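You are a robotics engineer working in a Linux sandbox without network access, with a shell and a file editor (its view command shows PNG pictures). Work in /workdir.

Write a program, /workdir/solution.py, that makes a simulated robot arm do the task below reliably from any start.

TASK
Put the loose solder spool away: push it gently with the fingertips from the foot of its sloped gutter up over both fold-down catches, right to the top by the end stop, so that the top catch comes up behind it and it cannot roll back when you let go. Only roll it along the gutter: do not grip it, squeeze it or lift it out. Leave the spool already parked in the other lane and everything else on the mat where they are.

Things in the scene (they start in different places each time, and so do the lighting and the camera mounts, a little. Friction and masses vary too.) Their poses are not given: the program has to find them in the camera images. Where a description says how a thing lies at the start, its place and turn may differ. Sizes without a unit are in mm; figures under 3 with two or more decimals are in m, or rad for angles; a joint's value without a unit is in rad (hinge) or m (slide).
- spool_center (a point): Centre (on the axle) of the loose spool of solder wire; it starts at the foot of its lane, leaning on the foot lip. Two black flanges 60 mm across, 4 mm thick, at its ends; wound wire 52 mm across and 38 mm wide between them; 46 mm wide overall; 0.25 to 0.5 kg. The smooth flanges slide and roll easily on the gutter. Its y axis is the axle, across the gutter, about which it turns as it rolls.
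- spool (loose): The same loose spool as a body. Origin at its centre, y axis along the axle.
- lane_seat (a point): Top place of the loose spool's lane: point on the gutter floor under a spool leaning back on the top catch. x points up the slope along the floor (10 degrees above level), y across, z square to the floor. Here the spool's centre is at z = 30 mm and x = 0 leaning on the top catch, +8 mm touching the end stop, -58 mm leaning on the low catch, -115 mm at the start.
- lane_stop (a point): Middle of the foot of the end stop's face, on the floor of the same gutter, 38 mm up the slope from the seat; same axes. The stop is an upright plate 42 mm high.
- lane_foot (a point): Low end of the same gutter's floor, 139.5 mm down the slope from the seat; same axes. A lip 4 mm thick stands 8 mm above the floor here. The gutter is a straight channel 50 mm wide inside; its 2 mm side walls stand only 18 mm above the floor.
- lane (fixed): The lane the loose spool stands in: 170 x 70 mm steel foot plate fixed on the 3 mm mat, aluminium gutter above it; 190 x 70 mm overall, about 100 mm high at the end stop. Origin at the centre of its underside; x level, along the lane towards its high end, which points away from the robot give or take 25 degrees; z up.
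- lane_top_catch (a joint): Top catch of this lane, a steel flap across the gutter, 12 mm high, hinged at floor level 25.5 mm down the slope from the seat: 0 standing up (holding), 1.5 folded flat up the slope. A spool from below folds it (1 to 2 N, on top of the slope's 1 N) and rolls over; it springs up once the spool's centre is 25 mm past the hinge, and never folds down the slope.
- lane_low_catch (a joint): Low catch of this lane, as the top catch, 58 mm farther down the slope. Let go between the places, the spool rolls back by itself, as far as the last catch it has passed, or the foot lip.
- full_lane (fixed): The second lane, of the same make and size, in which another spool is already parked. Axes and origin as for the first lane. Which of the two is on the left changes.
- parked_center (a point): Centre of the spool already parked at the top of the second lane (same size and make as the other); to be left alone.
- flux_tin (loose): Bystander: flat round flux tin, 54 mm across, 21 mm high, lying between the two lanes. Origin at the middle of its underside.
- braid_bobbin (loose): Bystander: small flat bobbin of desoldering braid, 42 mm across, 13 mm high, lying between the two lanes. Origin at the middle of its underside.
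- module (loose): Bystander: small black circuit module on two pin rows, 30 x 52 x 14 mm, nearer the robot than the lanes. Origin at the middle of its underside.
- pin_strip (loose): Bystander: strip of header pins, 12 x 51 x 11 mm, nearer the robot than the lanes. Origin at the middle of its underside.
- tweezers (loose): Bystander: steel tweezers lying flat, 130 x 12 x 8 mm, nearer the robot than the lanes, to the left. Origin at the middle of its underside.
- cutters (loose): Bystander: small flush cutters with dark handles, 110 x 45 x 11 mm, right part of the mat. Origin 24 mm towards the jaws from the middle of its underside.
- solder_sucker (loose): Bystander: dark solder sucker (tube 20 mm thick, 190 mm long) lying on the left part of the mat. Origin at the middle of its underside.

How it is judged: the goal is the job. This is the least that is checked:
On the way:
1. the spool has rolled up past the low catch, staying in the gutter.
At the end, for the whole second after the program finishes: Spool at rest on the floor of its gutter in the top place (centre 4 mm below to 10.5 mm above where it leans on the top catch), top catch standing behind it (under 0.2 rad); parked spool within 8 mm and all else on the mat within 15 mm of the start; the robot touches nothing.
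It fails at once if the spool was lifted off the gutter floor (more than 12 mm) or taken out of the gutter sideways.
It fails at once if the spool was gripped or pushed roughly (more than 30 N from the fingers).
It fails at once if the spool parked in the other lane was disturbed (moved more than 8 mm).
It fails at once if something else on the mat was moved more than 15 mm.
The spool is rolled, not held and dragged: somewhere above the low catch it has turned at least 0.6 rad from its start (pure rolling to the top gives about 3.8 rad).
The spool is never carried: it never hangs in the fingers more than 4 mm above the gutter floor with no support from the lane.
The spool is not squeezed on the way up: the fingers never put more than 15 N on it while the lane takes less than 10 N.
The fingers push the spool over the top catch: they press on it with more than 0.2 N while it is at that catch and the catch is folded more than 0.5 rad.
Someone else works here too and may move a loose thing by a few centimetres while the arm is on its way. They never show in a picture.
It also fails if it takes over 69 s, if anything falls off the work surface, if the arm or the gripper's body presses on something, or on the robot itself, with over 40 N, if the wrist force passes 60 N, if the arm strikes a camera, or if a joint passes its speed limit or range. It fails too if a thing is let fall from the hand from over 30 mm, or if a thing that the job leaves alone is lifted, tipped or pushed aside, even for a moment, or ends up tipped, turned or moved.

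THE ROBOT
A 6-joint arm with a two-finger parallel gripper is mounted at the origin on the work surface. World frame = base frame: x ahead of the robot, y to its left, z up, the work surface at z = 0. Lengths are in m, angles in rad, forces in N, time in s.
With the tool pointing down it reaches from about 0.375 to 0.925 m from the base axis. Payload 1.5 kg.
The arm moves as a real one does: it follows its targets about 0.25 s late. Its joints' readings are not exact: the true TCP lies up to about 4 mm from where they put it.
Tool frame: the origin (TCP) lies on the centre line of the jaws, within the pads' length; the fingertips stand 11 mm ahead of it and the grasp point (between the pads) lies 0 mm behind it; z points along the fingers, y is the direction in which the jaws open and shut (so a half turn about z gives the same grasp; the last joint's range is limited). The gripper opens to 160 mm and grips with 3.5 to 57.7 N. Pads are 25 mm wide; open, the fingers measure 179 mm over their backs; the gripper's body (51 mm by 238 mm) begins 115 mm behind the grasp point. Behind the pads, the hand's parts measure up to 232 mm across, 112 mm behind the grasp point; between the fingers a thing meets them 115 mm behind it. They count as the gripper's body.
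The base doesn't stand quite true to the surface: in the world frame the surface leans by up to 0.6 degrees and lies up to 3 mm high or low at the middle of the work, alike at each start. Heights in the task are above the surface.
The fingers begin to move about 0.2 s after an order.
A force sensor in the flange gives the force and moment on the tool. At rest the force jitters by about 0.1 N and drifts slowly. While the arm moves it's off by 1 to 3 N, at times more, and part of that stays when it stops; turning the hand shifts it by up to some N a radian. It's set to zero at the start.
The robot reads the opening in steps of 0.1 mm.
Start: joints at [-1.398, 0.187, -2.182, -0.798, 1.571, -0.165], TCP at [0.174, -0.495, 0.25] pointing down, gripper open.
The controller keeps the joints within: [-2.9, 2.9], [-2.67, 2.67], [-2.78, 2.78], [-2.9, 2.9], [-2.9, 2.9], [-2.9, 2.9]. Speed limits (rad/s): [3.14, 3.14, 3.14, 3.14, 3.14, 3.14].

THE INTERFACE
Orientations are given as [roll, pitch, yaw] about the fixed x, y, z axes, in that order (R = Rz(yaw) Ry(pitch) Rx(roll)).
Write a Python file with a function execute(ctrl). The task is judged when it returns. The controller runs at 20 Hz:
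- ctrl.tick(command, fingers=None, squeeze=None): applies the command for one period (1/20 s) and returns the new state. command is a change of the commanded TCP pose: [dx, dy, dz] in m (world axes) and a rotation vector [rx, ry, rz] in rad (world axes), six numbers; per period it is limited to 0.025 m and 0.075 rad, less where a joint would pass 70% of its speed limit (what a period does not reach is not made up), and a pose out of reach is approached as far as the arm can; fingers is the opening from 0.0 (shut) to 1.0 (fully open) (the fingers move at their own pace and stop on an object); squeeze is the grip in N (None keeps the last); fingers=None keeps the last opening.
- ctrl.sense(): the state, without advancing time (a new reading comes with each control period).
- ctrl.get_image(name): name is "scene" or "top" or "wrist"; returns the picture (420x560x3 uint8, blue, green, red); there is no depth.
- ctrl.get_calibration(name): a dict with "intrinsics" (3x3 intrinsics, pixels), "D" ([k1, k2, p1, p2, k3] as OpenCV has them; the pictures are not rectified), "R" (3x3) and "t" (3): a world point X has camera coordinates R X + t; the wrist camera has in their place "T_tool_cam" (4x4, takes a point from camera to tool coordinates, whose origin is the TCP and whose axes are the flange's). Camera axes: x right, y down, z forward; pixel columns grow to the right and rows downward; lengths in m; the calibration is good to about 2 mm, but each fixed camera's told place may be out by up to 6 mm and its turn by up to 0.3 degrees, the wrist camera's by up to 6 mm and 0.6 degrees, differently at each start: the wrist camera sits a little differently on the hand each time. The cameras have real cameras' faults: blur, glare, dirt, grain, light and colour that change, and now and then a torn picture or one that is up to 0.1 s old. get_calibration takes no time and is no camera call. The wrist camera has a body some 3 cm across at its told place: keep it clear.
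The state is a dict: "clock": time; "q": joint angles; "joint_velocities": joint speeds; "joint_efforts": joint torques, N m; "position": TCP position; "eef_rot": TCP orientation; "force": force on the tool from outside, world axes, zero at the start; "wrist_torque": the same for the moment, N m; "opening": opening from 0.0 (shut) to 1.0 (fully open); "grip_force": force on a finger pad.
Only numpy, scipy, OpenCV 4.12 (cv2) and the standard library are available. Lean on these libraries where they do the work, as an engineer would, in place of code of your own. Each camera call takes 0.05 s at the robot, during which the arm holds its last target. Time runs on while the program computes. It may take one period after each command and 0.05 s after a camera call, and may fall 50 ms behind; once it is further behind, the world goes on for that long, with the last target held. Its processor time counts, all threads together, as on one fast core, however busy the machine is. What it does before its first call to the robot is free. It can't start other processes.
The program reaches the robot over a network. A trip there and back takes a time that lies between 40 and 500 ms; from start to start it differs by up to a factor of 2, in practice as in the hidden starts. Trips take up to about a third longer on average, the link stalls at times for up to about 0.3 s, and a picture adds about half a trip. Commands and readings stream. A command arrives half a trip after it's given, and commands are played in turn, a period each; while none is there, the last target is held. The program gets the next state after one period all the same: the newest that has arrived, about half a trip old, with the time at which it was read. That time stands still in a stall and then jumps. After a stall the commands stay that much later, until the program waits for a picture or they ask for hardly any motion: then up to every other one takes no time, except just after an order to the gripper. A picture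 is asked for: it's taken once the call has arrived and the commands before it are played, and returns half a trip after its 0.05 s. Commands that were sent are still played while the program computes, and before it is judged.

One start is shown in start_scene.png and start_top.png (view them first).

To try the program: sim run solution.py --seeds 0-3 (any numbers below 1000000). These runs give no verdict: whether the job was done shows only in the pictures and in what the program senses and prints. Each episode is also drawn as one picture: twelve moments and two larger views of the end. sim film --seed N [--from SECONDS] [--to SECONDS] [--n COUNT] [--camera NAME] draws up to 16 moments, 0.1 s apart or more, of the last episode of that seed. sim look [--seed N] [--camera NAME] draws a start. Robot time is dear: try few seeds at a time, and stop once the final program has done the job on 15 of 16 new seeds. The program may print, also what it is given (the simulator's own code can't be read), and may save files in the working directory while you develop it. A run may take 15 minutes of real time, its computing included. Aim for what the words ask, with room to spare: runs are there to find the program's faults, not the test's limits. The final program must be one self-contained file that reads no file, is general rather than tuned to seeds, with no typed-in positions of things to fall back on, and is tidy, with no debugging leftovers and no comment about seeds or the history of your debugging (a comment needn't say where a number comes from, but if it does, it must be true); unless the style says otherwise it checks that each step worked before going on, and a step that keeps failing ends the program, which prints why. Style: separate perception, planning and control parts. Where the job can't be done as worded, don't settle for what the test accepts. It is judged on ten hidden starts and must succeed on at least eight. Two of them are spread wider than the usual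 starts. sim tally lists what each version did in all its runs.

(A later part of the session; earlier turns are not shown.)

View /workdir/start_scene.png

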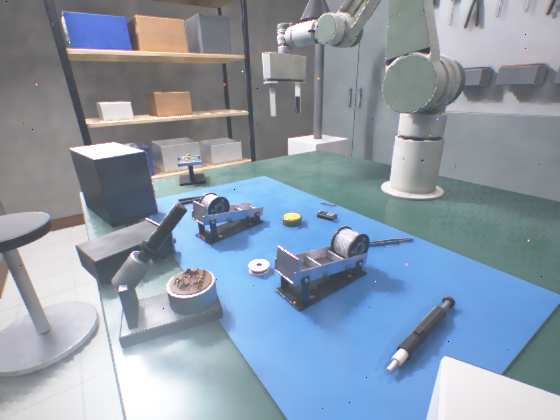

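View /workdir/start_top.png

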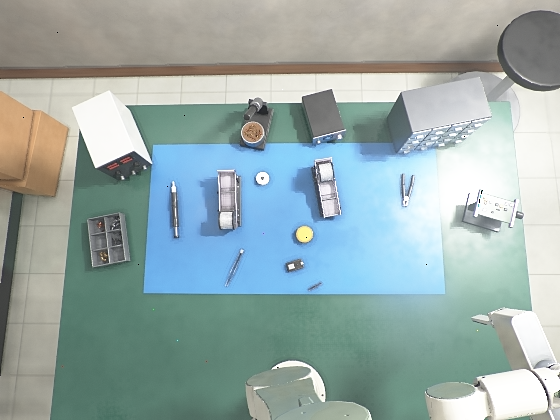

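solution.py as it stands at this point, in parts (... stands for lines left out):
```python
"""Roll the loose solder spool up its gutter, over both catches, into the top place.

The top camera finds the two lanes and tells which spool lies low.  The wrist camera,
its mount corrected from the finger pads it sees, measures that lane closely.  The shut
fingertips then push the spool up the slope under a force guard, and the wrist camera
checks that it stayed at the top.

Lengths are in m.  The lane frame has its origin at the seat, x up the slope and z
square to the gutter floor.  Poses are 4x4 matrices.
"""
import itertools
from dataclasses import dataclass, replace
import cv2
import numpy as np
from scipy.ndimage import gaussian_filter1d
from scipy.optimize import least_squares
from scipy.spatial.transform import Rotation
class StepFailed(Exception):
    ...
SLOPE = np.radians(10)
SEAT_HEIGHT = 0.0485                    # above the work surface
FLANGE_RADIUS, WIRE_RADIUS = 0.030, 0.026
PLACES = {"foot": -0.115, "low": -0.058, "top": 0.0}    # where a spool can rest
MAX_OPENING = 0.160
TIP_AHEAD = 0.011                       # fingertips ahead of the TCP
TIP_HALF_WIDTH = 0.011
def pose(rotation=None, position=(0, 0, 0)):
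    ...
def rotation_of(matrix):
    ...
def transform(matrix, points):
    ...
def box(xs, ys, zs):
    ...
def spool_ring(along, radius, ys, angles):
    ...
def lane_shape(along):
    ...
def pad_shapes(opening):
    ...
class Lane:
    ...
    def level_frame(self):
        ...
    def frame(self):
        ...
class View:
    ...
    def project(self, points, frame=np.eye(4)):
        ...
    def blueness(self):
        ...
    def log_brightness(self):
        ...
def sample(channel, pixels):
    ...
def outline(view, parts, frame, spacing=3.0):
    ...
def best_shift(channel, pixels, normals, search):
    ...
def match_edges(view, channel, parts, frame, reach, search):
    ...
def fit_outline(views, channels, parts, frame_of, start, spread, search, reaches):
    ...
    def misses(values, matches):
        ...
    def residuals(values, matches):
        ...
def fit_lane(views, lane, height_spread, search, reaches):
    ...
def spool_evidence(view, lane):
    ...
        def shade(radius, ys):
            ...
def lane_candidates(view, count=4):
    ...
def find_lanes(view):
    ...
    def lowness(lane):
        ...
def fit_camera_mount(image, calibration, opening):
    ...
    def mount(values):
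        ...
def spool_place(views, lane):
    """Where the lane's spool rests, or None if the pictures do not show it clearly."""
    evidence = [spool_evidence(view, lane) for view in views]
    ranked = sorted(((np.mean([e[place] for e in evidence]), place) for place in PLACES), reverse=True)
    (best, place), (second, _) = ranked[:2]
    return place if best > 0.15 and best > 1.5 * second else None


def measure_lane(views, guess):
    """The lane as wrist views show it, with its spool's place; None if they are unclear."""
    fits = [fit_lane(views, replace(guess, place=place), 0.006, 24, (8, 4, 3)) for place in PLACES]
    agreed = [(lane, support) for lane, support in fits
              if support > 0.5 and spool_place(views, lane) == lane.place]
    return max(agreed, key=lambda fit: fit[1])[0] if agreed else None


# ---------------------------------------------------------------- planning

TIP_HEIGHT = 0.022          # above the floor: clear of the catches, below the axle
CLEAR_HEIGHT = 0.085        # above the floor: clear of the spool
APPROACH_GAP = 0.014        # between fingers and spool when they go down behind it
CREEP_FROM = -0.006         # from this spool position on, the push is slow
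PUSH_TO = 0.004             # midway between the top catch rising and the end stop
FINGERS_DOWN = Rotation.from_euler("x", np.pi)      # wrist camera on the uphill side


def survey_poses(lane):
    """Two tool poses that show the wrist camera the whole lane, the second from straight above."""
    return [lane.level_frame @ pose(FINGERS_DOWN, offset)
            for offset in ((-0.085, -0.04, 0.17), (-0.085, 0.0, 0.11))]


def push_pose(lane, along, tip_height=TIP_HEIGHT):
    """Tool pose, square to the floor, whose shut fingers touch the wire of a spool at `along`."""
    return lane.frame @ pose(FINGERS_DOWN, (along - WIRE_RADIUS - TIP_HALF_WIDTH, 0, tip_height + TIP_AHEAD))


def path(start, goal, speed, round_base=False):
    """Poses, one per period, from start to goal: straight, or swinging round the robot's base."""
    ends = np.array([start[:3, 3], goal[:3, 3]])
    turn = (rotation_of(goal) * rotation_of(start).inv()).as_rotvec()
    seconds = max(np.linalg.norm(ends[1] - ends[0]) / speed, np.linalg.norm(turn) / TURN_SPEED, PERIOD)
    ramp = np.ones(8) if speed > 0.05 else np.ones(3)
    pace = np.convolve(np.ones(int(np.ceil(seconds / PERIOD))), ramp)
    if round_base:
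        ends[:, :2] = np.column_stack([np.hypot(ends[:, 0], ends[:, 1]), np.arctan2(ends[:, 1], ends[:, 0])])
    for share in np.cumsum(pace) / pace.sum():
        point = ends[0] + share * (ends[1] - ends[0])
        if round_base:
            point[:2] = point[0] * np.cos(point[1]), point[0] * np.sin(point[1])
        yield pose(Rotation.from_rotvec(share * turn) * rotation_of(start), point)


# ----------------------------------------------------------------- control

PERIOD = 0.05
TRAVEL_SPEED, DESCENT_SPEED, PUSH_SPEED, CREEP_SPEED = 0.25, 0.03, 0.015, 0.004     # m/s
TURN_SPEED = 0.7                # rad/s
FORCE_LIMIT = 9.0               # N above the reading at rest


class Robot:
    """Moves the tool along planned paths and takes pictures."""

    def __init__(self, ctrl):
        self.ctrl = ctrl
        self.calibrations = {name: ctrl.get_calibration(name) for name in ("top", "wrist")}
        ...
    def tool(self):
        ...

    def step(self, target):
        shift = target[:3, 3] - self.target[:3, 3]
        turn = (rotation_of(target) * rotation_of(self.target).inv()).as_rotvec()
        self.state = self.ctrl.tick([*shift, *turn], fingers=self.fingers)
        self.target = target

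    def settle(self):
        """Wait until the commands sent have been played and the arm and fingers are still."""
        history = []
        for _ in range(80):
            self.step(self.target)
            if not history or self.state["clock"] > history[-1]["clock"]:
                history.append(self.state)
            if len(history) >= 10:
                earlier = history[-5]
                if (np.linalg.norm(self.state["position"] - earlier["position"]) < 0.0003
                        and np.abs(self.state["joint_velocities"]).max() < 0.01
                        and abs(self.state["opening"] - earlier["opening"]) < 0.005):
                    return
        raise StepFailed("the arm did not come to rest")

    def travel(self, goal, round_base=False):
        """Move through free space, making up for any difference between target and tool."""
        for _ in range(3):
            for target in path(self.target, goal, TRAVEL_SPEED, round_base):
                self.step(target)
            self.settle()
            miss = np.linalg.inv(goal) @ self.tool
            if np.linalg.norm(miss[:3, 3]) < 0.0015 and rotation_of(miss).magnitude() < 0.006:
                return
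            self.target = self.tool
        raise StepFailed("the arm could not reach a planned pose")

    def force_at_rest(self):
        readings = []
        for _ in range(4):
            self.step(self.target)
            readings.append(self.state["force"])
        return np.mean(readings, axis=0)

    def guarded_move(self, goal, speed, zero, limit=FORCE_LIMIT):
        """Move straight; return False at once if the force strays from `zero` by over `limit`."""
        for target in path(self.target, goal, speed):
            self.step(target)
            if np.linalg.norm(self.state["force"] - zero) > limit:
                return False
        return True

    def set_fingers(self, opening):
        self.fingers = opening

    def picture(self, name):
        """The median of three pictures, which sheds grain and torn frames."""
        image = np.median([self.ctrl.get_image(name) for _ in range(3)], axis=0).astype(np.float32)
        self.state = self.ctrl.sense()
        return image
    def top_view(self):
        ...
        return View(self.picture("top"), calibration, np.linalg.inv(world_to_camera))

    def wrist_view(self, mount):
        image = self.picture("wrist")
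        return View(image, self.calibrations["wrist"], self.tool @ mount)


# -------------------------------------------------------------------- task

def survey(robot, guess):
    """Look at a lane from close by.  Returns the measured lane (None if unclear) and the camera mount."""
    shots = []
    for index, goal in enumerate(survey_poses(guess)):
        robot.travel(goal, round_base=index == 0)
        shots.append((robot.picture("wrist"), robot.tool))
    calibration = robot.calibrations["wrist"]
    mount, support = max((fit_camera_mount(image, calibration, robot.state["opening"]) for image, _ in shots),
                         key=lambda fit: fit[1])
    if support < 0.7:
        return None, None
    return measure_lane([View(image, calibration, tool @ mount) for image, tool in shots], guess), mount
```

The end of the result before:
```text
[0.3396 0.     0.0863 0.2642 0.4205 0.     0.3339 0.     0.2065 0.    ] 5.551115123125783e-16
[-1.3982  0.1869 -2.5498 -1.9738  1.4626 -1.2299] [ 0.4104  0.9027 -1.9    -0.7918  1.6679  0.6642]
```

```bash
cd /workdir; python3 - <<'E'
s=open('solution.py').read()
a=s.index('# ---------------------------------------------------------------- planning');b=s.index('def path(')
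s=s[:a]+'''# ---------------------------------------------------------------- planning

PERIOD = 0.05               # s
TURN_SPEED = 0.7            # rad/s
TIP_HEIGHT = 0.024          # above the floor: clear of the catches, below the axle
CLEAR_HEIGHT = 0.085        # above the floor: clear of the spool
APPROACH_GAP = 0.014        # between fingers and wire when they go down behind the spool
CREEP_FROM = -0.002         # from this spool position on, the push is slow
CREEP_TO = 0.0105           # a little beyond the end stop, to allow for measuring error
CATCH_FREE = 0.005          # beyond this, the top catch has room to swing up
INNER_REACH = 0.385         # of the wrist from the base axis, with a margin
WRIST_BEHIND_TCP = 0.265
FINGERS_DOWN = Rotation.from_euler("x", np.pi)      # wrist camera on the uphill side

# Pairs of tool positions, from the seat, that show the wrist camera the whole lane.
VIEWPOINTS = (((-0.085, -0.04, 0.17), (-0.085, 0.0, 0.11)),
              ((-0.060, 0.04, 0.15), (-0.070, 0.01, 0.12)))


def viewing_pose(lane, viewpoint):
    return lane.level_frame @ pose(FINGERS_DOWN, viewpoint)


def push_pose(lane, lean, along, tip_height=TIP_HEIGHT):
    """Tool pose that puts the side of the shut fingers against the wire of a spool at `along`.

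    `lean` tips the hand from upright towards the lane's high end.
    """
    rotation = Rotation.from_euler("y", SLOPE + lean) * FINGERS_DOWN
    forward, _, down = rotation.as_matrix().T
    contact = np.array([along, 0, FLANGE_RADIUS]) - WIRE_RADIUS * forward
    tip_edge = contact + (tip_height - contact[2]) / down[2] * down
    return lane.frame @ pose(rotation, tip_edge - TIP_AHEAD * down - TIP_HALF_WIDTH * forward)


def choose_lean(lane, along):
    """The least lean that keeps the wrist within reach when the push starts at `along`."""
    for lean in np.radians([0, 5, 10, 15]):
        wrist = transform(push_pose(lane, lean, along), (0, 0, -WRIST_BEHIND_TCP))
        if np.hypot(*wrist[:2]) > INNER_REACH:
            return lean
    raise StepFailed("the lane is too close to the robot's base")


'''+s[b:]
s=s.replace('''PERIOD = 0.05
TRAVEL_SPEED, DESCENT_SPEED, PUSH_SPEED, CREEP_SPEED = 0.25, 0.03, 0.015, 0.004     # m/s
TURN_SPEED = 0.7                # rad/s
FORCE_LIMIT = 9.0               # N above the reading at rest
''','''TRAVEL_SPEED, DESCENT_SPEED, PUSH_SPEED, CREEP_SPEED = 0.25, 0.03, 0.014, 0.0025    # m/s
BLOCKED_FORCE = 9.0         # N: more than slope, catch and sensor error explain
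STOP_FORCE = 4.0            # N: the spool has met the end stop
''')
s=s.replace('''    def guarded_move(self, goal, speed, zero, limit=FORCE_LIMIT):
        """Move straight; return False at once if the force strays from `zero` by over `limit`."""
        for target in path(self.target, goal, speed):
            self.step(target)
            if np.linalg.norm(self.state["force"] - zero) > limit:
                return False
        return True

    def set_fingers(self, opening):
        self.fingers = opening
''','''    def move(self, goal, speed, round_base=False):
        for target in path(self.target, goal, speed, round_base):
            self.step(target)

    def guarded_move(self, goal, speed, halt):
        """Move straight and come to rest.  If `halt()` says so on the way, stop pressing and return False."""
        waiting = [goal] * 8
        for target in [*path(self.target, goal, speed), *waiting]:
            self.step(target)
            if halt():
                self.move(self.tool, TRAVEL_SPEED)
                return False
        return True

    def force_above(self, zero):
        return np.linalg.norm(self.state["force"] - zero)

    def set_fingers(self, opening):
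        self.fingers = opening
        for _ in range(3):
            self.settle()
            if abs(self.state["opening"] - opening) < 0.03:
                return
        raise StepFailed("the fingers did not reach their opening")
''')
s=s.replace('''            for target in path(self.target, goal, TRAVEL_SPEED, round_base):
                self.step(target)
''','''            self.move(goal, TRAVEL_SPEED, round_base)
''')
a=s.index('# -------------------------------------------------------------------- task')
s=s[:a]+'''# -------------------------------------------------------------------- task

LAST_PUSH_START = 42.0      # s: a push begun later could not be finished in time


def locate_lanes(robot):
    for _ in range(3):
        lanes = find_lanes(robot.top_view())
        if lanes:
            return lanes
    raise StepFailed("the top camera shows no lane")


def survey(robot, guess):
    """Measure a lane from close by.  Returns it and the wrist camera's mount, or None if unclear."""
    calibration = robot.calibrations["wrist"]
    for viewpoints in VIEWPOINTS:
        shots = []
        for viewpoint in viewpoints:
            robot.travel(viewing_pose(guess, viewpoint), round_base=True)
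            shots.append((robot.picture("wrist"), robot.tool))
        mount, support = max((fit_camera_mount(image, calibration, robot.state["opening"]) for image, _ in shots),
                             key=lambda fit: fit[1])
        lane = measure_lane([View(image, calibration, tool @ mount) for image, tool in shots], guess)
        if support > 0.7 and lane is not None and abs(lane.z - SEAT_HEIGHT) < 0.015:
            return lane, mount
    return None


def find_loose_lane(robot):
    for guess in locate_lanes(robot):
        result = survey(robot, guess)
        if result is not None and result[0].place != "top":
            return result
    raise StepFailed("the wrist camera shows no lane with a spool below the top place")


def push_to_stop(robot, lane, lean, start):
    """Go down behind the spool and roll it to the end stop.  Returns what went wrong, or None."""
    zero = robot.force_at_rest()

    def blocked():
        return robot.force_above(zero) > BLOCKED_FORCE

    if not robot.guarded_move(push_pose(lane, lean, start), DESCENT_SPEED, blocked):
        return "the fingers met something on their way down"
    zero = robot.force_at_rest()
    if not robot.guarded_move(push_pose(lane, lean, CREEP_FROM), PUSH_SPEED, blocked):
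        return "the spool was blocked on its way up"
    leaning = robot.force_at_rest()

    def catch_is_free():
        return spool_position(lane, lean, robot.tool) > CATCH_FREE

    def at_stop():
        return blocked() or (catch_is_free() and robot.force_above(leaning) > STOP_FORCE)

    robot.guarded_move(push_pose(lane, lean, CREEP_TO), CREEP_SPEED, at_stop)
    return None if catch_is_free() else "the spool was blocked short of the end stop"


def let_go(robot, lane, lean):
    """Ease the spool back onto whatever holds it, then lift the fingers clear."""
    behind = max(spool_position(lane, lean, robot.target) - 0.018, PLACES["foot"] - APPROACH_GAP)
    height = transform(np.linalg.inv(lane.frame), robot.target[:3, 3])[2] - TIP_AHEAD
    if height < TIP_HEIGHT + 0.005:
        robot.move(push_pose(lane, lean, behind), PUSH_SPEED)
    robot.travel(push_pose(lane, lean, behind, CLEAR_HEIGHT))


def look_for_spool(robot, lane, mount):
    """Where the spool has come to rest."""
    for viewpoints in VIEWPOINTS:
        robot.travel(viewing_pose(lane, viewpoints[-1]))
        robot.set_fingers(1.0)
        place = spool_place([robot.wrist_view(mount)], lane)
        if place is not None:
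            return place
    raise StepFailed("cannot see where the spool came to rest")


def put_spool_away(robot):
    lane, mount = find_loose_lane(robot)
    while robot.state["clock"] < LAST_PUSH_START:
        start = PLACES[lane.place] - APPROACH_GAP
        lean = choose_lean(lane, start)
        robot.set_fingers(0.0)
        robot.travel(push_pose(lane, lean, start, CLEAR_HEIGHT))
        trouble = push_to_stop(robot, lane, lean, start)
        let_go(robot, lane, lean)
        lane = replace(lane, place=look_for_spool(robot, lane, mount))
        if lane.place == "top":
            return
        print(f"Push failed: {trouble or 'the top catch did not hold'}; the spool is at the {lane.place} place.")
    raise StepFailed("no time is left for another push")


def execute(ctrl):
    try:
        put_spool_away(Robot(ctrl))
    except StepFailed as failure:
        print(f"Stopped: {failure}.")
    else:
        print("Done: the spool rests in the top place.")
'''
s=s.replace('''def choose_lean''','''def spool_position(lane, lean, tool):
    """Where along the lane a spool lies if it leans on the fingers of a tool at this pose."""
    forward, _, _ = transform(np.linalg.inv(push_pose(lane, lean, 0.0)), tool[:3, 3])
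    return forward / np.cos(SLOPE + lean)


def choose_lean''')
open('solution.py','w').write(s)
E
cat > dev_tail.py <<'E'

import pickle,time
_execute=execute
def execute(ctrl):
    global Robot,push_to_stop,find_loose_lane,spool_place,fit_camera_mount,fit_lane
    np.set_printoptions(precision=1,suppress=True,linewidth=200)
    D={'log':[],'im':[],'pics':[],'cal':{n:ctrl.get_calibration(n) for n in("scene","top","wrist")}};ph=[''];R0=Robot
    class Rb(R0):
        def step(s,t): R0.step(s,t);D['log'].append((ph[0],s.target,s.tool,s.state))
        def picture(s,n): im=R0.picture(s,n);D['pics'].append((n,im.astype(np.uint8),s.tool,s.state));return im
    Robot=Rb;p0=push_to_stop;f0=find_loose_lane;s0=spool_place;m0=fit_camera_mount;l0=fit_lane
    def f(r):
        l,m=f0(r);D['lane']=l.frame;D['mount']=m;print('lane',np.array([l.x,l.y,l.z,l.yaw])*1000,l.place,r.state['clock']);return l,m
    def p(r,l,lean,s):
        ph[0]='push';n=len(D['log']);z=r.state['force'];x=p0(r,l,lean,s);ph[0]=''
        L=D['log'][n:];F=np.array([np.linalg.norm(a[3]['force']-z) for a in L]);X=np.array([spool_position(l,lean,a[2]) for a in L])
        print('lean',np.degrees(lean),x,'reached %.1f'%(X.max()*1000),'Fpush %.1f Fend %.1f'%(F[X<.004].max(),F[-12:].max()),'q3 %.2f'%min(a[3]['q'][2] for a in D['log']),r.state['clock']);return x
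    def sp(v,l):
        x=s0(v,l)
        if x==l.place or len(v)==1: print('ev',x,np.mean([list(spool_evidence(a,l).values()) for a in v],0)*100)
        return x
    def fl(v,*a):
        x=l0(v,*a)
        if len(v)>1 and x[0].place=='foot':print('lane support %.2f'%x[1])
        return x
    def mm(*a): x=m0(*a);print('mount %.2f'%x[1],end=' ');return x
    push_to_stop=p;find_loose_lane=f;spool_place=sp;fit_camera_mount=mm;fit_lane=fl
    try:_execute(ctrl)
    finally: pickle.dump(D,open(f'data/y{int(time.time()*1000)}.pkl','wb'))
E
cat solution.py dev_tail.py > dev.py; sim run dev.py --seeds 111,130,125,116
```

```text
seed 111: ran (39.74 s, 0.88 s of it while the program computed)
  peaks (forces smoothed over 0.04 s; joint_speed as a share of its limit): {'wrist_N': 7.47, 'joint_speed': 0.26}
  printed:
    mount 0.96 mount 0.97 lane support 0.74
    ev foot [63.2 -1.  33.3]
    lane [558.   41.5  42.5 147.4] foot 9.325
    lean 0.0 None reached 9.1 Fpush 4.2 Fend 7.6 q3 -2.73 31.4917
    ev top [-11.9 -19.3  70.8]
    Done: the spool rests in the top place.
seed 130: ran (38.63 s, 0.94 s of it while the program computed)
  peaks (forces smoothed over 0.04 s; joint_speed as a share of its limit): {'wrist_N': 6.85, 'joint_speed': 0.24}
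  printed:
    mount 0.99 mount 0.99 lane support 0.71
    ev foot [ 72.2  -8.8 -10.6]
    lane [ 521.1 -203.6   44.3  -65.6] foot 8.575
    lean 0.0 None reached 9.4 Fpush 4.4 Fend 7.5 q3 -2.70 30.6083
    ev top [-0.7 13.6 87.8]
    Done: the spool rests in the top place.
seed 125: ran (38.59 s, 0.96 s of it while the program computed)
  peaks (forces smoothed over 0.04 s; joint_speed as a share of its limit): {'wrist_N': 6.86, 'joint_speed': 0.19}
  printed:
    mount 0.95 mount 0.97 lane support 0.72
    ev foot [66.7  8.  19.1]
    lane [ 516.5  217.1   44.  -256.1] foot 9.2667
    lean 0.0 None reached 7.9 Fpush 6.2 Fend 7.4 q3 -2.58 30.7
    ev top [ 4.2 12.2 62.4]
    Done: the spool rests in the top place.
seed 116: ran (40.45 s, 0.91 s of it while the program computed)
  peaks (forces smoothed over 0.04 s; joint_speed as a share of its limit): {'wrist_N': 6.66, 'joint_speed': 0.22}
  printed:
    mount 1.00 mount 0.99 lane support 0.71
    ev foot [62.8  6.8 13.2]
    lane [521.9 286.1  43.7 389.4] foot 10.2
    lean 0.0 None reached 8.9 Fpush 3.8 Fend 7.3 q3 -2.62 32.1417
    ev top [ 6.1 18.1 64.6]
    Done: the spool rests in the top place.
seed 111 drawn, picture: /workdir/pics/film_10_111.png
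seed 116 drawn, picture: /workdir/pics/film_10_116.png
seed 125 drawn, picture: /workdir/pics/film_10_125.png
seed 130 drawn, picture: /workdir/pics/film_10_130.png
4 run
```

View /workdir/pics/film_10_111.png

```bash
cd /workdir; cat > v4.py <<'E'
from solution import *
import pickle,glob,sys
rows=[];plots=[]
for f in sorted(glob.glob('data/y*.pkl'))[-int(sys.argv[1]):]:
    D=pickle.load(open(f,'rb'));F=D['lane'];Fi=np.linalg.inv(F);r=[]
    W=[p for p in D['pics'] if p[0]=='wrist']
    for k,(n,im,tool,st) in enumerate(W[:2]+W[-1:]):
        v=View(im,D['cal']['wrist'],tool@D['mount']);im=im.copy()
        for u in v.project(outline(v,lane_shape(0 if k==2 else -.115),F,6)[0],F): im[int(np.clip(round(u[1]),0,419)),int(round(u[0]))]=(0,0,255)
        r.append(im[:330,130:410])
    i0=[i for i,l in enumerate(D['log']) if l[0]=='push'];L=D['log'][i0[0]:i0[-1]+50]
    P=np.full((330,900,3),255,np.uint8);z=np.mean([l[3]['force'] for l in L[:4]],0)
    for y in range(-8,9,2):cv2.line(P,(0,165-y*20),(900,165-y*20),(220,)*3)
    for ax,c in enumerate(((0,0,255),(0,160,0),(255,0,0))):
        cv2.polylines(P,[np.array([(i*900/len(L),165-20*(Fi[:3,:3]@(l[3]['force']-z))[ax]) for i,l in enumerate(L)],np.int32)],False,c)
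    cv2.polylines(P,[np.array([(i*900/len(L),165-1000*(transform(Fi,l[2][:3,3])[0]+.037)) for i,l in enumerate(L)],np.int32)],False,(0,0,0))
    rows.append(np.hstack(r+[P]))
cv2.imwrite('m.png',np.vstack(rows))
E
python3 v4.py 4
```

View /workdir/m.png

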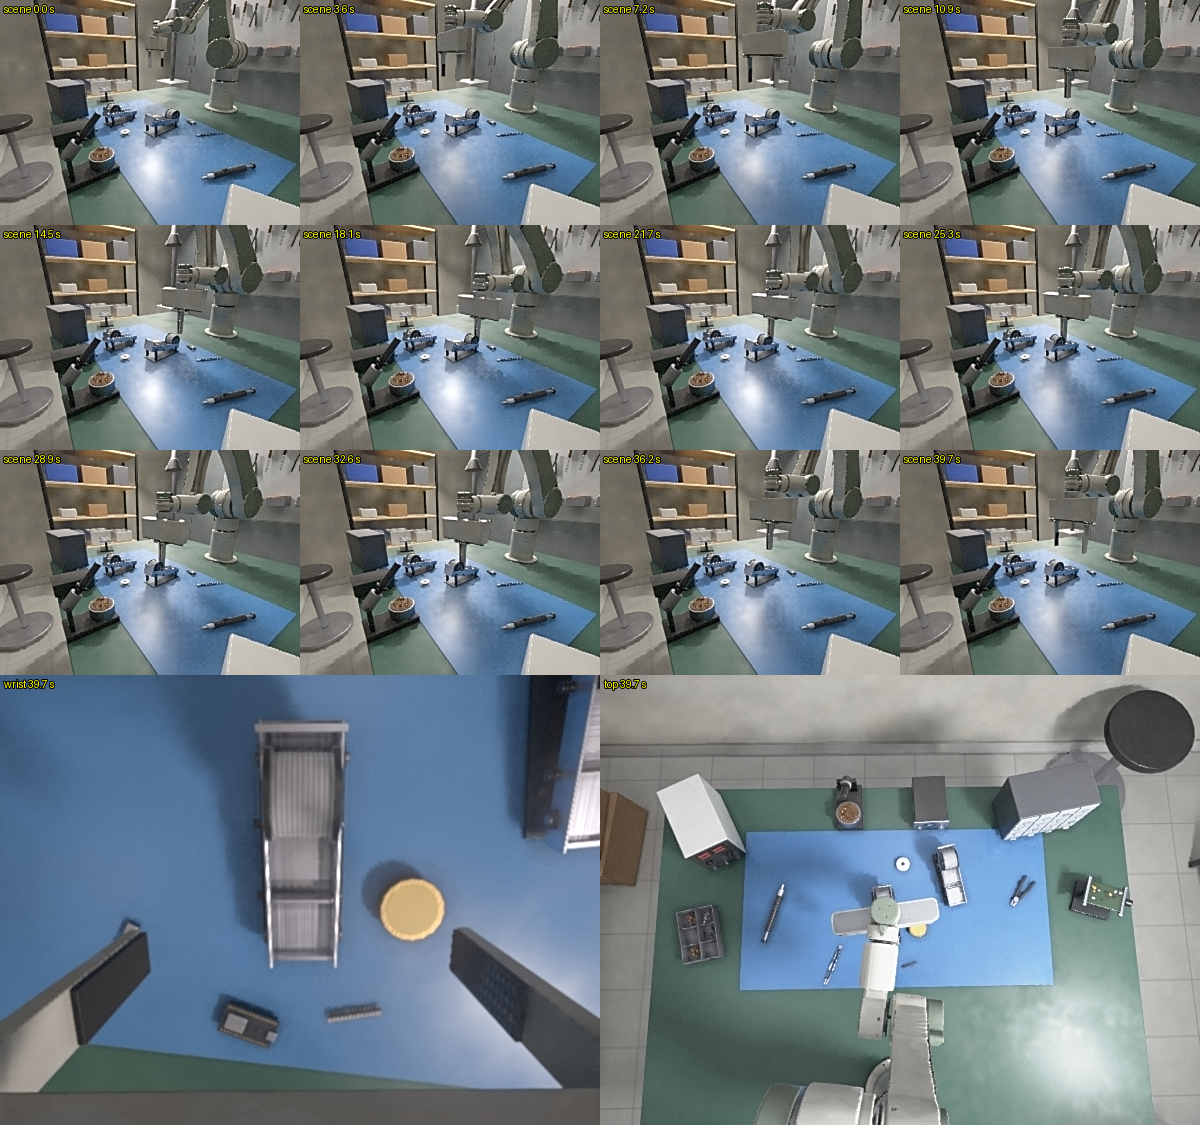

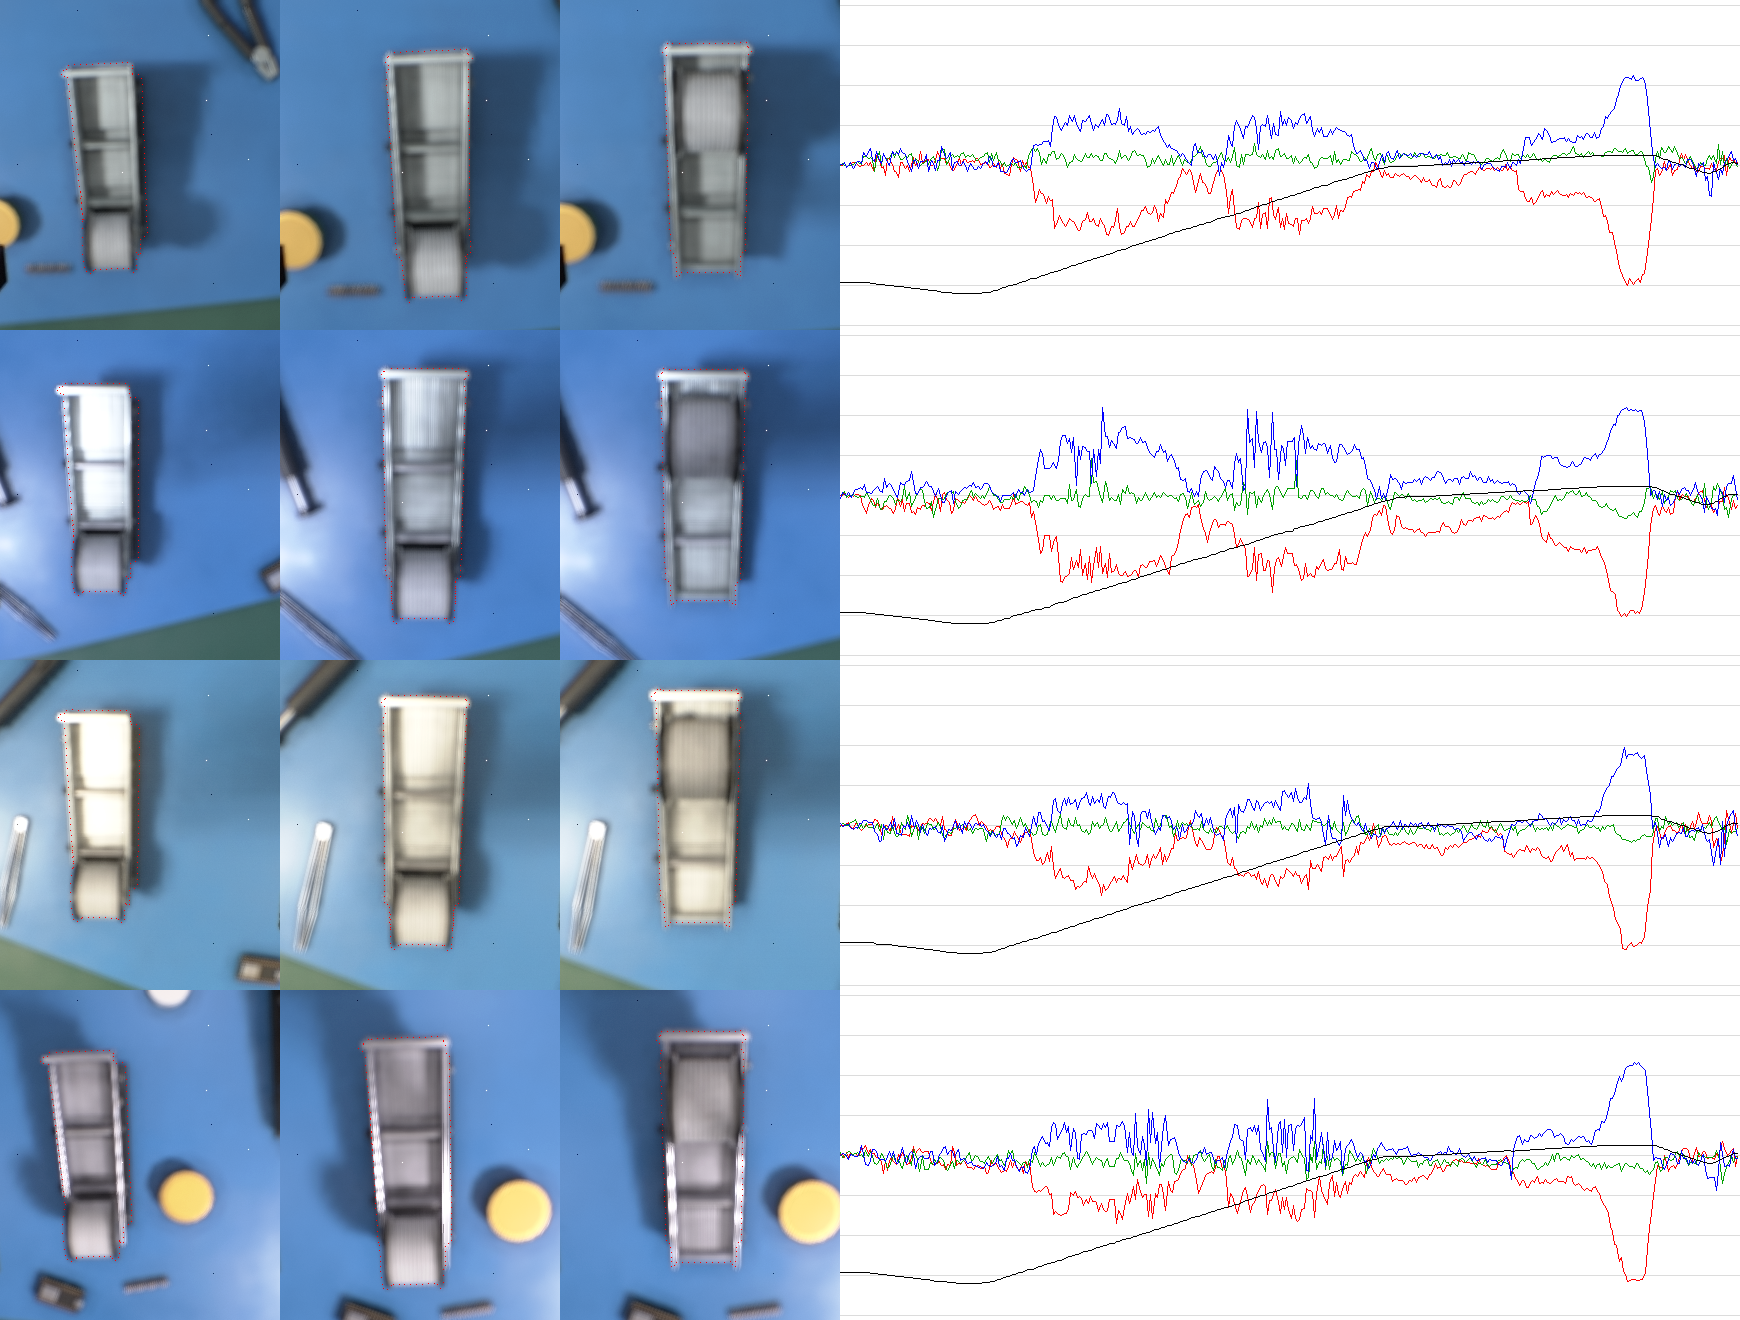

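```bash
cd /workdir; python3 - <<'E'
s=open('solution.py').read()
a=s.index('def choose_lean');b=s.index('def path(')
s=s[:a]+'''def choose_lean(lane, along):
    """Fingers square to the floor push most lightly; near the base the hand must lean outwards."""
    for lean in np.radians([-10, -5, 0, 5, 10, 15]):
        wrists = [transform(push_pose(lane, lean, along, height), (0, 0, -WRIST_BEHIND_TCP))
                  for height in (TIP_HEIGHT, CLEAR_HEIGHT)]
        if all(np.hypot(*wrist[:2]) > INNER_REACH for wrist in wrists):
            return lean
    raise StepFailed("the lane is too close to the robot's base")


'''+s[b:]
s=s.replace('BLOCKED_FORCE = 9.0 ','BLOCKED_FORCE = 12.0')
s=s.replace('best > 0.15 and best > 1.5 * second','best > 0.15 and best > second + 0.1')
s=s.replace('''    def move(self, goal, speed, round_base=False):
        for target in path(self.target, goal, speed, round_base):
            self.step(target)

''','').replace('''    def settle(self):''','''    def move(self, goal, speed, round_base=False):
        for target in path(self.target, goal, speed, round_base):
            self.step(target)

    def settle(self):''')
s=s.replace('"""Move straight and come to rest.  If `halt()` says so on the way, stop pressing and return False."""','"""Move straight to `goal`.  If `halt()` says so on the way, stop pressing and return False."""').replace("waiting = [goal] * 8","waiting = [goal] * 8        # the arm and its readings lag behind the targets")
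open('solution.py','w').write(s)
E
cat solution.py dev_tail.py > dev.py
cat dev.py - > dev_lean.py <<'E'
choose_lean=lambda l,a:np.radians(10)
_gm=Robot.guarded_move;SN=[]
def gm(s,goal,speed,halt):
    if speed!=PUSH_SPEED: return _gm(s,goal,speed,halt)
    p0=s.target[:3,3].copy()
    for k in range(1,9):
        g=goal.copy();g[:3,3]=p0+(goal[:3,3]-p0)*k/8
        if not _gm(s,g,speed,halt):return False
        SN.append((s.ctrl.get_image('scene'),g));pickle.dump((SN,s.ctrl.get_calibration('scene')),open('data/sn.pkl','wb'))
    return True
Robot.guarded_move=gm
E
cat dev.py - > dev_retry.py <<'E'
_p=push_to_stop;N=[0]
def push_to_stop(*a):
    global CREEP_TO
    CREEP_TO=-.002 if N[0]==0 else .0105;N[0]+=1
    return _p(*a)
E
sim run dev_lean.py --seeds 125; sim run dev_retry.py --seeds 137
python3 - <<'E'
from solution import *
import pickle
SN,c=pickle.load(open('data/sn.pkl','rb'));v=View(None,c,np.linalg.inv(pose(Rotation.from_matrix(c['R']),c['t'])))
a=[cv2.resize(cv2.getRectSubPix(im,(56,56),tuple(v.project(np.array([[.037,0,-.004]]),g)[0])),(400,400),interpolation=cv2.INTER_CUBIC) for im,g in SN]
cv2.imwrite('m2.png',(255*(np.vstack([np.hstack(a[:4]),np.hstack(a[4:])])/255)**.6).astype(np.uint8))
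E
```

View /workdir/m2.png

```text
seed 125: ran (43.92 s, 0.96 s of it while the program computed)
  peaks (forces smoothed over 0.04 s; joint_speed as a share of its limit): {'wrist_N': 7.63, 'joint_speed': 0.2}
  printed:
    mount 0.95 mount 0.97 lane support 0.72
    ev foot [66.7  8.  19.1]
    lane [ 516.5  217.1   44.  -256.1] foot 9.2667
    lean 10.0 None reached 7.3 Fpush 8.7 Fend 6.8 q3 -2.49 35.8083
    ev top [ 3.8 12.2 64.3]
    Done: the spool rests in the top place.
seed 125 drawn, picture: /workdir/pics/film_11_125.png
1 run
seed 137: ran (36.36 s, 0.93 s of it while the program computed)
  peaks (forces smoothed over 0.04 s; joint_speed as a share of its limit): {'wrist_N': 2.75, 'joint_speed': 0.45}
  printed:
    mount 0.92 mount 0.95 lane support 0.77
    ev foot [59.4 17.4 13.2]
    lane [636.4 188.5  46.  117.8] foot 10.5583
    lean -10.0 the spool was blocked short of the end stop reached -2.0 Fpush 3.6 Fend 1.4 q3 -2.56 27.7333
    ev top [ 9.1 13.8 63.9]
    Done: the spool rests in the top place.
seed 137 drawn, picture: /workdir/pics/film_12_137.png
1 run
```

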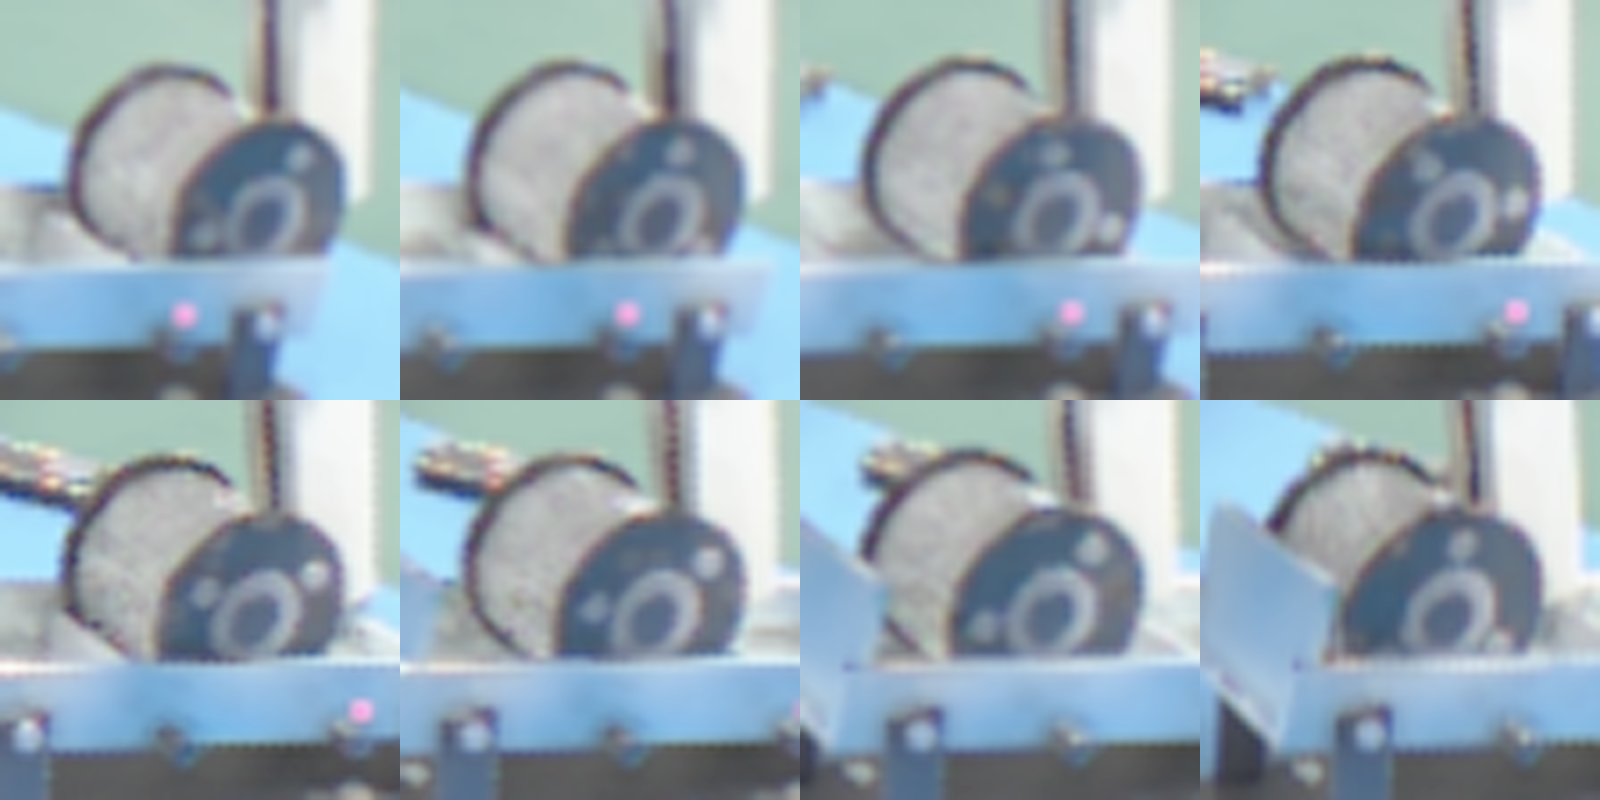

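```bash
cd /workdir; python3 - <<'E'
s=open('solution.py').read()
s=s.replace('''CREEP_TO = 0.0105           # a little beyond the end stop, to allow for measuring error
CATCH_FREE = 0.005          # beyond this, the top catch has room to swing up
''','''STOP_FROM, STOP_TO = 0.003, 0.014   # spool positions between which the end stop must be felt
STALLED = -0.008            # a spool let go early can stall here, on the half-folded top catch
''')
a=s.index('    def catch_is_free');b=s.index('def let_go')
s=s[:a]+'''    def resisted():
        return robot.force_above(leaning) > STOP_FORCE

    if robot.guarded_move(push_pose(lane, lean, STOP_TO), CREEP_SPEED, resisted):
        return "the end stop was not felt"
    if spool_position(lane, lean, robot.tool) < STOP_FROM:
        return "the spool was blocked short of the end stop"
    return None


'''+s[b:]
s=s.replace("start = PLACES[lane.place] - APPROACH_GAP","start = min(PLACES[lane.place], STALLED) - APPROACH_GAP")
s=s.replace('''        if lane.place == "top":
            return''','''        if trouble is None and lane.place == "top":
            return''')
s=s.replace('''fingertips then push the spool up the slope under a force guard, and the wrist camera
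checks that it stayed at the top.''','''fingertips then push the spool up the slope until they feel it meet the end stop, and
the wrist camera checks that it stayed at the top.''')
s=s.replace('''    raise StepFailed("no time is left for another push")''','''    raise StepFailed("no time is left to push again")''')
s=s.replace("LAST_PUSH_START = 42.0      # s: a push begun later could not be finished in time","TIME_LIMIT = 69.0           # s\nPUSH_OVERHEAD = 21.0        # s that a push takes besides the run up the slope")
s=s.replace('''    while robot.state["clock"] < LAST_PUSH_START:
        start = min(PLACES[lane.place], STALLED) - APPROACH_GAP
''','''    while True:
        start = min(PLACES[lane.place], STALLED) - APPROACH_GAP
        if robot.state["clock"] + PUSH_OVERHEAD + (CREEP_FROM - start) / PUSH_SPEED > TIME_LIMIT:
            raise StepFailed("no time is left for a push")
''').replace('''    raise StepFailed("no time is left to push again")\n''','')
s=s.replace('''    def resisted():
        return robot.force_above(leaning) > STOP_FORCE
''','''    def resisted():
        return robot.force_above(leaning) > STOP_FORCE
''')
open('solution.py','w').write(s)
E
cat solution.py dev_tail.py > dev.py
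for k in 1 2; do cat dev.py - > dev_retry$k.py <<E
_p=push_to_stop;N=[0]
def push_to_stop(*a):
    global STOP_TO,CREEP_FROM
    STOP_TO,CREEP_FROM=[[(-.002,-.002),(-.03,-.03)][$k-1],(.014,-.002)][min(N[0],1)];N[0]+=1
    return _p(*a)
E
done; sim run dev_retry1.py --seeds 137; sim run dev_retry2.py --seeds 149; sed -n '/^# -* planning/,$p' solution.py
```

```text
seed 137: ran (57.07 s, 0.93 s of it while the program computed)
  peaks (forces smoothed over 0.04 s; joint_speed as a share of its limit): {'wrist_N': 7.64, 'joint_speed': 0.45}
  printed:
    mount 0.92 mount 0.95 lane support 0.77
    ev foot [59.4 17.4 13.2]
    lane [636.4 188.5  46.  117.8] foot 10.5583
    lean -10.0 the end stop was not felt reached -2.0 Fpush 3.6 Fend 1.4 q3 -2.56 27.7333
    ev top [ 9.1 13.8 63.9]
    Push failed: the end stop was not felt; the spool is at the top place.
    lean -10.0 None reached 8.2 Fpush 2.0 Fend 8.2 q3 -2.56 48.425
    ev top [ 9.5 17.4 68. ]
    Done: the spool rests in the top place.
seed 137 drawn, picture: /workdir/pics/film_13_137.png
1 run
seed 149: ran (58.74 s, 0.93 s of it while the program computed)
  peaks (forces smoothed over 0.04 s; joint_speed as a share of its limit): {'wrist_N': 9.15, 'joint_speed': 0.49}
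  printed:
    mount 1.00 mount 0.99 lane support 0.71
    ev foot [61.1 32.8 32.1]
    lane [626.3 129.9  43.2 213.8] foot 9.9917
    lean -10.0 the end stop was not felt reached -30.0 Fpush 3.5 Fend 3.0 q3 -2.65 25.2167
    ev low [ 4.  89.  20.9]
    Push failed: the end stop was not felt; the spool is at the low place.
    lean -10.0 None reached 9.3 Fpush 3.2 Fend 8.6 q3 -2.65 50.0917
    ev top [ 6.5 21.1 88. ]
    Done: the spool rests in the top place.
seed 149 drawn, picture: /workdir/pics/film_14_149.png
1 run
# ---------------------------------------------------------------- planning

PERIOD = 0.05               # s
TURN_SPEED = 0.7            # rad/s
TIP_HEIGHT = 0.024          # above the floor: clear of the catches, below the axle
CLEAR_HEIGHT = 0.085        # above the floor: clear of the spool
APPROACH_GAP = 0.014        # between fingers and wire when they go down behind the spool
CREEP_FROM = -0.002         # from this spool position on, the push is slow
STOP_FROM, STOP_TO = 0.003, 0.014   # spool positions between which the end stop must be felt
STALLED = -0.008            # a spool let go early can stall here, on the half-folded top catch
INNER_REACH = 0.385         # of the wrist from the base axis, with a margin
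WRIST_BEHIND_TCP = 0.265
FINGERS_DOWN = Rotation.from_euler("x", np.pi)      # wrist camera on the uphill side

# Pairs of tool positions, from the seat, that show the wrist camera the whole lane.
VIEWPOINTS = (((-0.085, -0.04, 0.17), (-0.085, 0.0, 0.11)),
              ((-0.060, 0.04, 0.15), (-0.070, 0.01, 0.12)))


def viewing_pose(lane, viewpoint):
    return lane.level_frame @ pose(FINGERS_DOWN, viewpoint)


def push_pose(lane, lean, along, tip_height=TIP_HEIGHT):
    """Tool pose that puts the side of the shut fingers against the wire of a spool at `along`.

    `lean` tips the hand from upright towards the lane's high end.
    """
    rotation = Rotation.from_euler("y", SLOPE + lean) * FINGERS_DOWN
    forward, _, down = rotation.as_matrix().T
    contact = np.array([along, 0, FLANGE_RADIUS]) - WIRE_RADIUS * forward
    tip_edge = contact + (tip_height - contact[2]) / down[2] * down
    return lane.frame @ pose(rotation, tip_edge - TIP_AHEAD * down - TIP_HALF_WIDTH * forward)


def spool_position(lane, lean, tool):
    """Where along the lane a spool lies if it leans on the fingers of a tool at this pose."""
    forward, _, _ = transform(np.linalg.inv(push_pose(lane, lean, 0.0)), tool[:3, 3])
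    return forward / np.cos(SLOPE + lean)


def choose_lean(lane, along):
    """Fingers square to the floor push most lightly; near the base the hand must lean outwards."""
    for lean in np.radians([-10, -5, 0, 5, 10, 15]):
        wrists = [transform(push_pose(lane, lean, along, height), (0, 0, -WRIST_BEHIND_TCP))
                  for height in (TIP_HEIGHT, CLEAR_HEIGHT)]
        if all(np.hypot(*wrist[:2]) > INNER_REACH for wrist in wrists):
            return lean
    raise StepFailed("the lane is too close to the robot's base")


def path(start, goal, speed, round_base=False):
    """Poses, one per period, from start to goal: straight, or swinging round the robot's base."""
    ends = np.array([start[:3, 3], goal[:3, 3]])
    turn = (rotation_of(goal) * rotation_of(start).inv()).as_rotvec()
    seconds = max(np.linalg.norm(ends[1] - ends[0]) / speed, np.linalg.norm(turn) / TURN_SPEED, PERIOD)
    ramp = np.ones(8) if speed > 0.05 else np.ones(3)
    pace = np.convolve(np.ones(int(np.ceil(seconds / PERIOD))), ramp)
    if round_base:
        ends[:, :2] = np.column_stack([np.hypot(ends[:, 0], ends[:, 1]), np.arctan2(ends[:, 1], ends[:, 0])])
    for share in np.cumsum(pace) / pace.sum():
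        point = ends[0] + share * (ends[1] - ends[0])
        if round_base:
            point[:2] = point[0] * np.cos(point[1]), point[0] * np.sin(point[1])
        yield pose(Rotation.from_rotvec(share * turn) * rotation_of(start), point)


# ----------------------------------------------------------------- control

TRAVEL_SPEED, DESCENT_SPEED, PUSH_SPEED, CREEP_SPEED = 0.25, 0.03, 0.014, 0.0025    # m/s
BLOCKED_FORCE = 12.0        # N: more than slope, catch and sensor error explain
STOP_FORCE = 4.0            # N: the spool has met the end stop


class Robot:
    """Moves the tool along planned paths and takes pictures."""

    def __init__(self, ctrl):
        self.ctrl = ctrl
        self.calibrations = {name: ctrl.get_calibration(name) for name in ("top", "wrist")}
        self.state = ctrl.sense()
        self.target = self.tool
        self.fingers = 1.0

    @property
    def tool(self):
        return pose(Rotation.from_euler("xyz", self.state["eef_rot"]), self.state["position"])

    def step(self, target):
        shift = target[:3, 3] - self.target[:3, 3]
        turn = (rotation_of(target) * rotation_of(self.target).inv()).as_rotvec()
        self.state = self.ctrl.tick([*shift, *turn], fingers=self.fingers)
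        self.target = target

    def move(self, goal, speed, round_base=False):
        for target in path(self.target, goal, speed, round_base):
            self.step(target)

    def settle(self):
        """Wait until the commands sent have been played and the arm and fingers are still."""
        history = []
        for _ in range(80):
            self.step(self.target)
            if not history or self.state["clock"] > history[-1]["clock"]:
                history.append(self.state)
            if len(history) >= 10:
                earlier = history[-5]
                if (np.linalg.norm(self.state["position"] - earlier["position"]) < 0.0003
                        and np.abs(self.state["joint_velocities"]).max() < 0.01
                        and abs(self.state["opening"] - earlier["opening"]) < 0.005):
                    return
        raise StepFailed("the arm did not come to rest")

    def travel(self, goal, round_base=False):
        """Move through free space, making up for any difference between target and tool."""
        for _ in range(3):
            self.move(goal, TRAVEL_SPEED, round_base)
            self.settle()
            miss = np.linalg.inv(goal) @ self.tool
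            if np.linalg.norm(miss[:3, 3]) < 0.0015 and rotation_of(miss).magnitude() < 0.006:
                return
            self.target = self.tool
        raise StepFailed("the arm could not reach a planned pose")

    def force_at_rest(self):
        readings = []
        for _ in range(4):
            self.step(self.target)
            readings.append(self.state["force"])
        return np.mean(readings, axis=0)

    def guarded_move(self, goal, speed, halt):
        """Move straight to `goal`.  If `halt()` says so on the way, stop pressing and return False."""
        waiting = [goal] * 8        # the arm and its readings lag behind the targets
        for target in [*path(self.target, goal, speed), *waiting]:
            self.step(target)
            if halt():
                self.move(self.tool, TRAVEL_SPEED)
                return False
        return True

    def force_above(self, zero):
        return np.linalg.norm(self.state["force"] - zero)

    def set_fingers(self, opening):
        self.fingers = opening
        for _ in range(3):
            self.settle()
            if abs(self.state["opening"] - opening) < 0.03:
                return
        raise StepFailed("the fingers did not reach their opening")

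    def picture(self, name):
        """The median of three pictures, which sheds grain and torn frames."""
        image = np.median([self.ctrl.get_image(name) for _ in range(3)], axis=0).astype(np.float32)
        self.state = self.ctrl.sense()
        return image

    def top_view(self):
        calibration = self.calibrations["top"]
        world_to_camera = pose(Rotation.from_matrix(calibration["R"]), calibration["t"])
        return View(self.picture("top"), calibration, np.linalg.inv(world_to_camera))

    def wrist_view(self, mount):
        image = self.picture("wrist")
        return View(image, self.calibrations["wrist"], self.tool @ mount)


# -------------------------------------------------------------------- task

TIME_LIMIT = 69.0           # s
PUSH_OVERHEAD = 21.0        # s that a push takes besides the run up the slope


def locate_lanes(robot):
    for _ in range(3):
        lanes = find_lanes(robot.top_view())
        if lanes:
            return lanes
    raise StepFailed("the top camera shows no lane")


def survey(robot, guess):
    """Measure a lane from close by.  Returns it and the wrist camera's mount, or None if unclear."""
    calibration = robot.calibrations["wrist"]
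    for viewpoints in VIEWPOINTS:
        shots = []
        for viewpoint in viewpoints:
            robot.travel(viewing_pose(guess, viewpoint), round_base=True)
            shots.append((robot.picture("wrist"), robot.tool))
        mount, support = max((fit_camera_mount(image, calibration, robot.state["opening"]) for image, _ in shots),
                             key=lambda fit: fit[1])
        lane = measure_lane([View(image, calibration, tool @ mount) for image, tool in shots], guess)
        if support > 0.7 and lane is not None and abs(lane.z - SEAT_HEIGHT) < 0.015:
            return lane, mount
    return None


def find_loose_lane(robot):
    for guess in locate_lanes(robot):
        result = survey(robot, guess)
        if result is not None and result[0].place != "top":
            return result
    raise StepFailed("the wrist camera shows no lane with a spool below the top place")


def push_to_stop(robot, lane, lean, start):
    """Go down behind the spool and roll it to the end stop.  Returns what went wrong, or None."""
    zero = robot.force_at_rest()

    def blocked():
        return robot.force_above(zero) > BLOCKED_FORCE

    if not robot.guarded_move(push_pose(lane, lean, start), DESCENT_SPEED, blocked):
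        return "the fingers met something on their way down"
    zero = robot.force_at_rest()
    if not robot.guarded_move(push_pose(lane, lean, CREEP_FROM), PUSH_SPEED, blocked):
        return "the spool was blocked on its way up"
    leaning = robot.force_at_rest()

    def resisted():
        return robot.force_above(leaning) > STOP_FORCE

    if robot.guarded_move(push_pose(lane, lean, STOP_TO), CREEP_SPEED, resisted):
        return "the end stop was not felt"
    if spool_position(lane, lean, robot.tool) < STOP_FROM:
        return "the spool was blocked short of the end stop"
    return None


def let_go(robot, lane, lean):
    """Ease the spool back onto whatever holds it, then lift the fingers clear."""
    behind = max(spool_position(lane, lean, robot.target) - 0.018, PLACES["foot"] - APPROACH_GAP)
    height = transform(np.linalg.inv(lane.frame), robot.target[:3, 3])[2] - TIP_AHEAD
    if height < TIP_HEIGHT + 0.005:
        robot.move(push_pose(lane, lean, behind), PUSH_SPEED)
    robot.travel(push_pose(lane, lean, behind, CLEAR_HEIGHT))


def look_for_spool(robot, lane, mount):
    """Where the spool has come to rest."""
    for viewpoints in VIEWPOINTS:
        robot.travel(viewing_pose(lane, viewpoints[-1]))
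        robot.set_fingers(1.0)
        place = spool_place([robot.wrist_view(mount)], lane)
        if place is not None:
            return place
    raise StepFailed("cannot see where the spool came to rest")


def put_spool_away(robot):
    lane, mount = find_loose_lane(robot)
    while True:
        start = min(PLACES[lane.place], STALLED) - APPROACH_GAP
        if robot.state["clock"] + PUSH_OVERHEAD + (CREEP_FROM - start) / PUSH_SPEED > TIME_LIMIT:
            raise StepFailed("no time is left for a push")
        lean = choose_lean(lane, start)
        robot.set_fingers(0.0)
        robot.travel(push_pose(lane, lean, start, CLEAR_HEIGHT))
        trouble = push_to_stop(robot, lane, lean, start)
        let_go(robot, lane, lean)
        lane = replace(lane, place=look_for_spool(robot, lane, mount))
        if trouble is None and lane.place == "top":
            return
        print(f"Push failed: {trouble or 'the top catch did not hold'}; the spool is at the {lane.place} place.")


def execute(ctrl):
    try:
        put_spool_away(Robot(ctrl))
    except StepFailed as failure:
        print(f"Stopped: {failure}.")
    else:
        print("Done: the spool rests in the top place.")
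```

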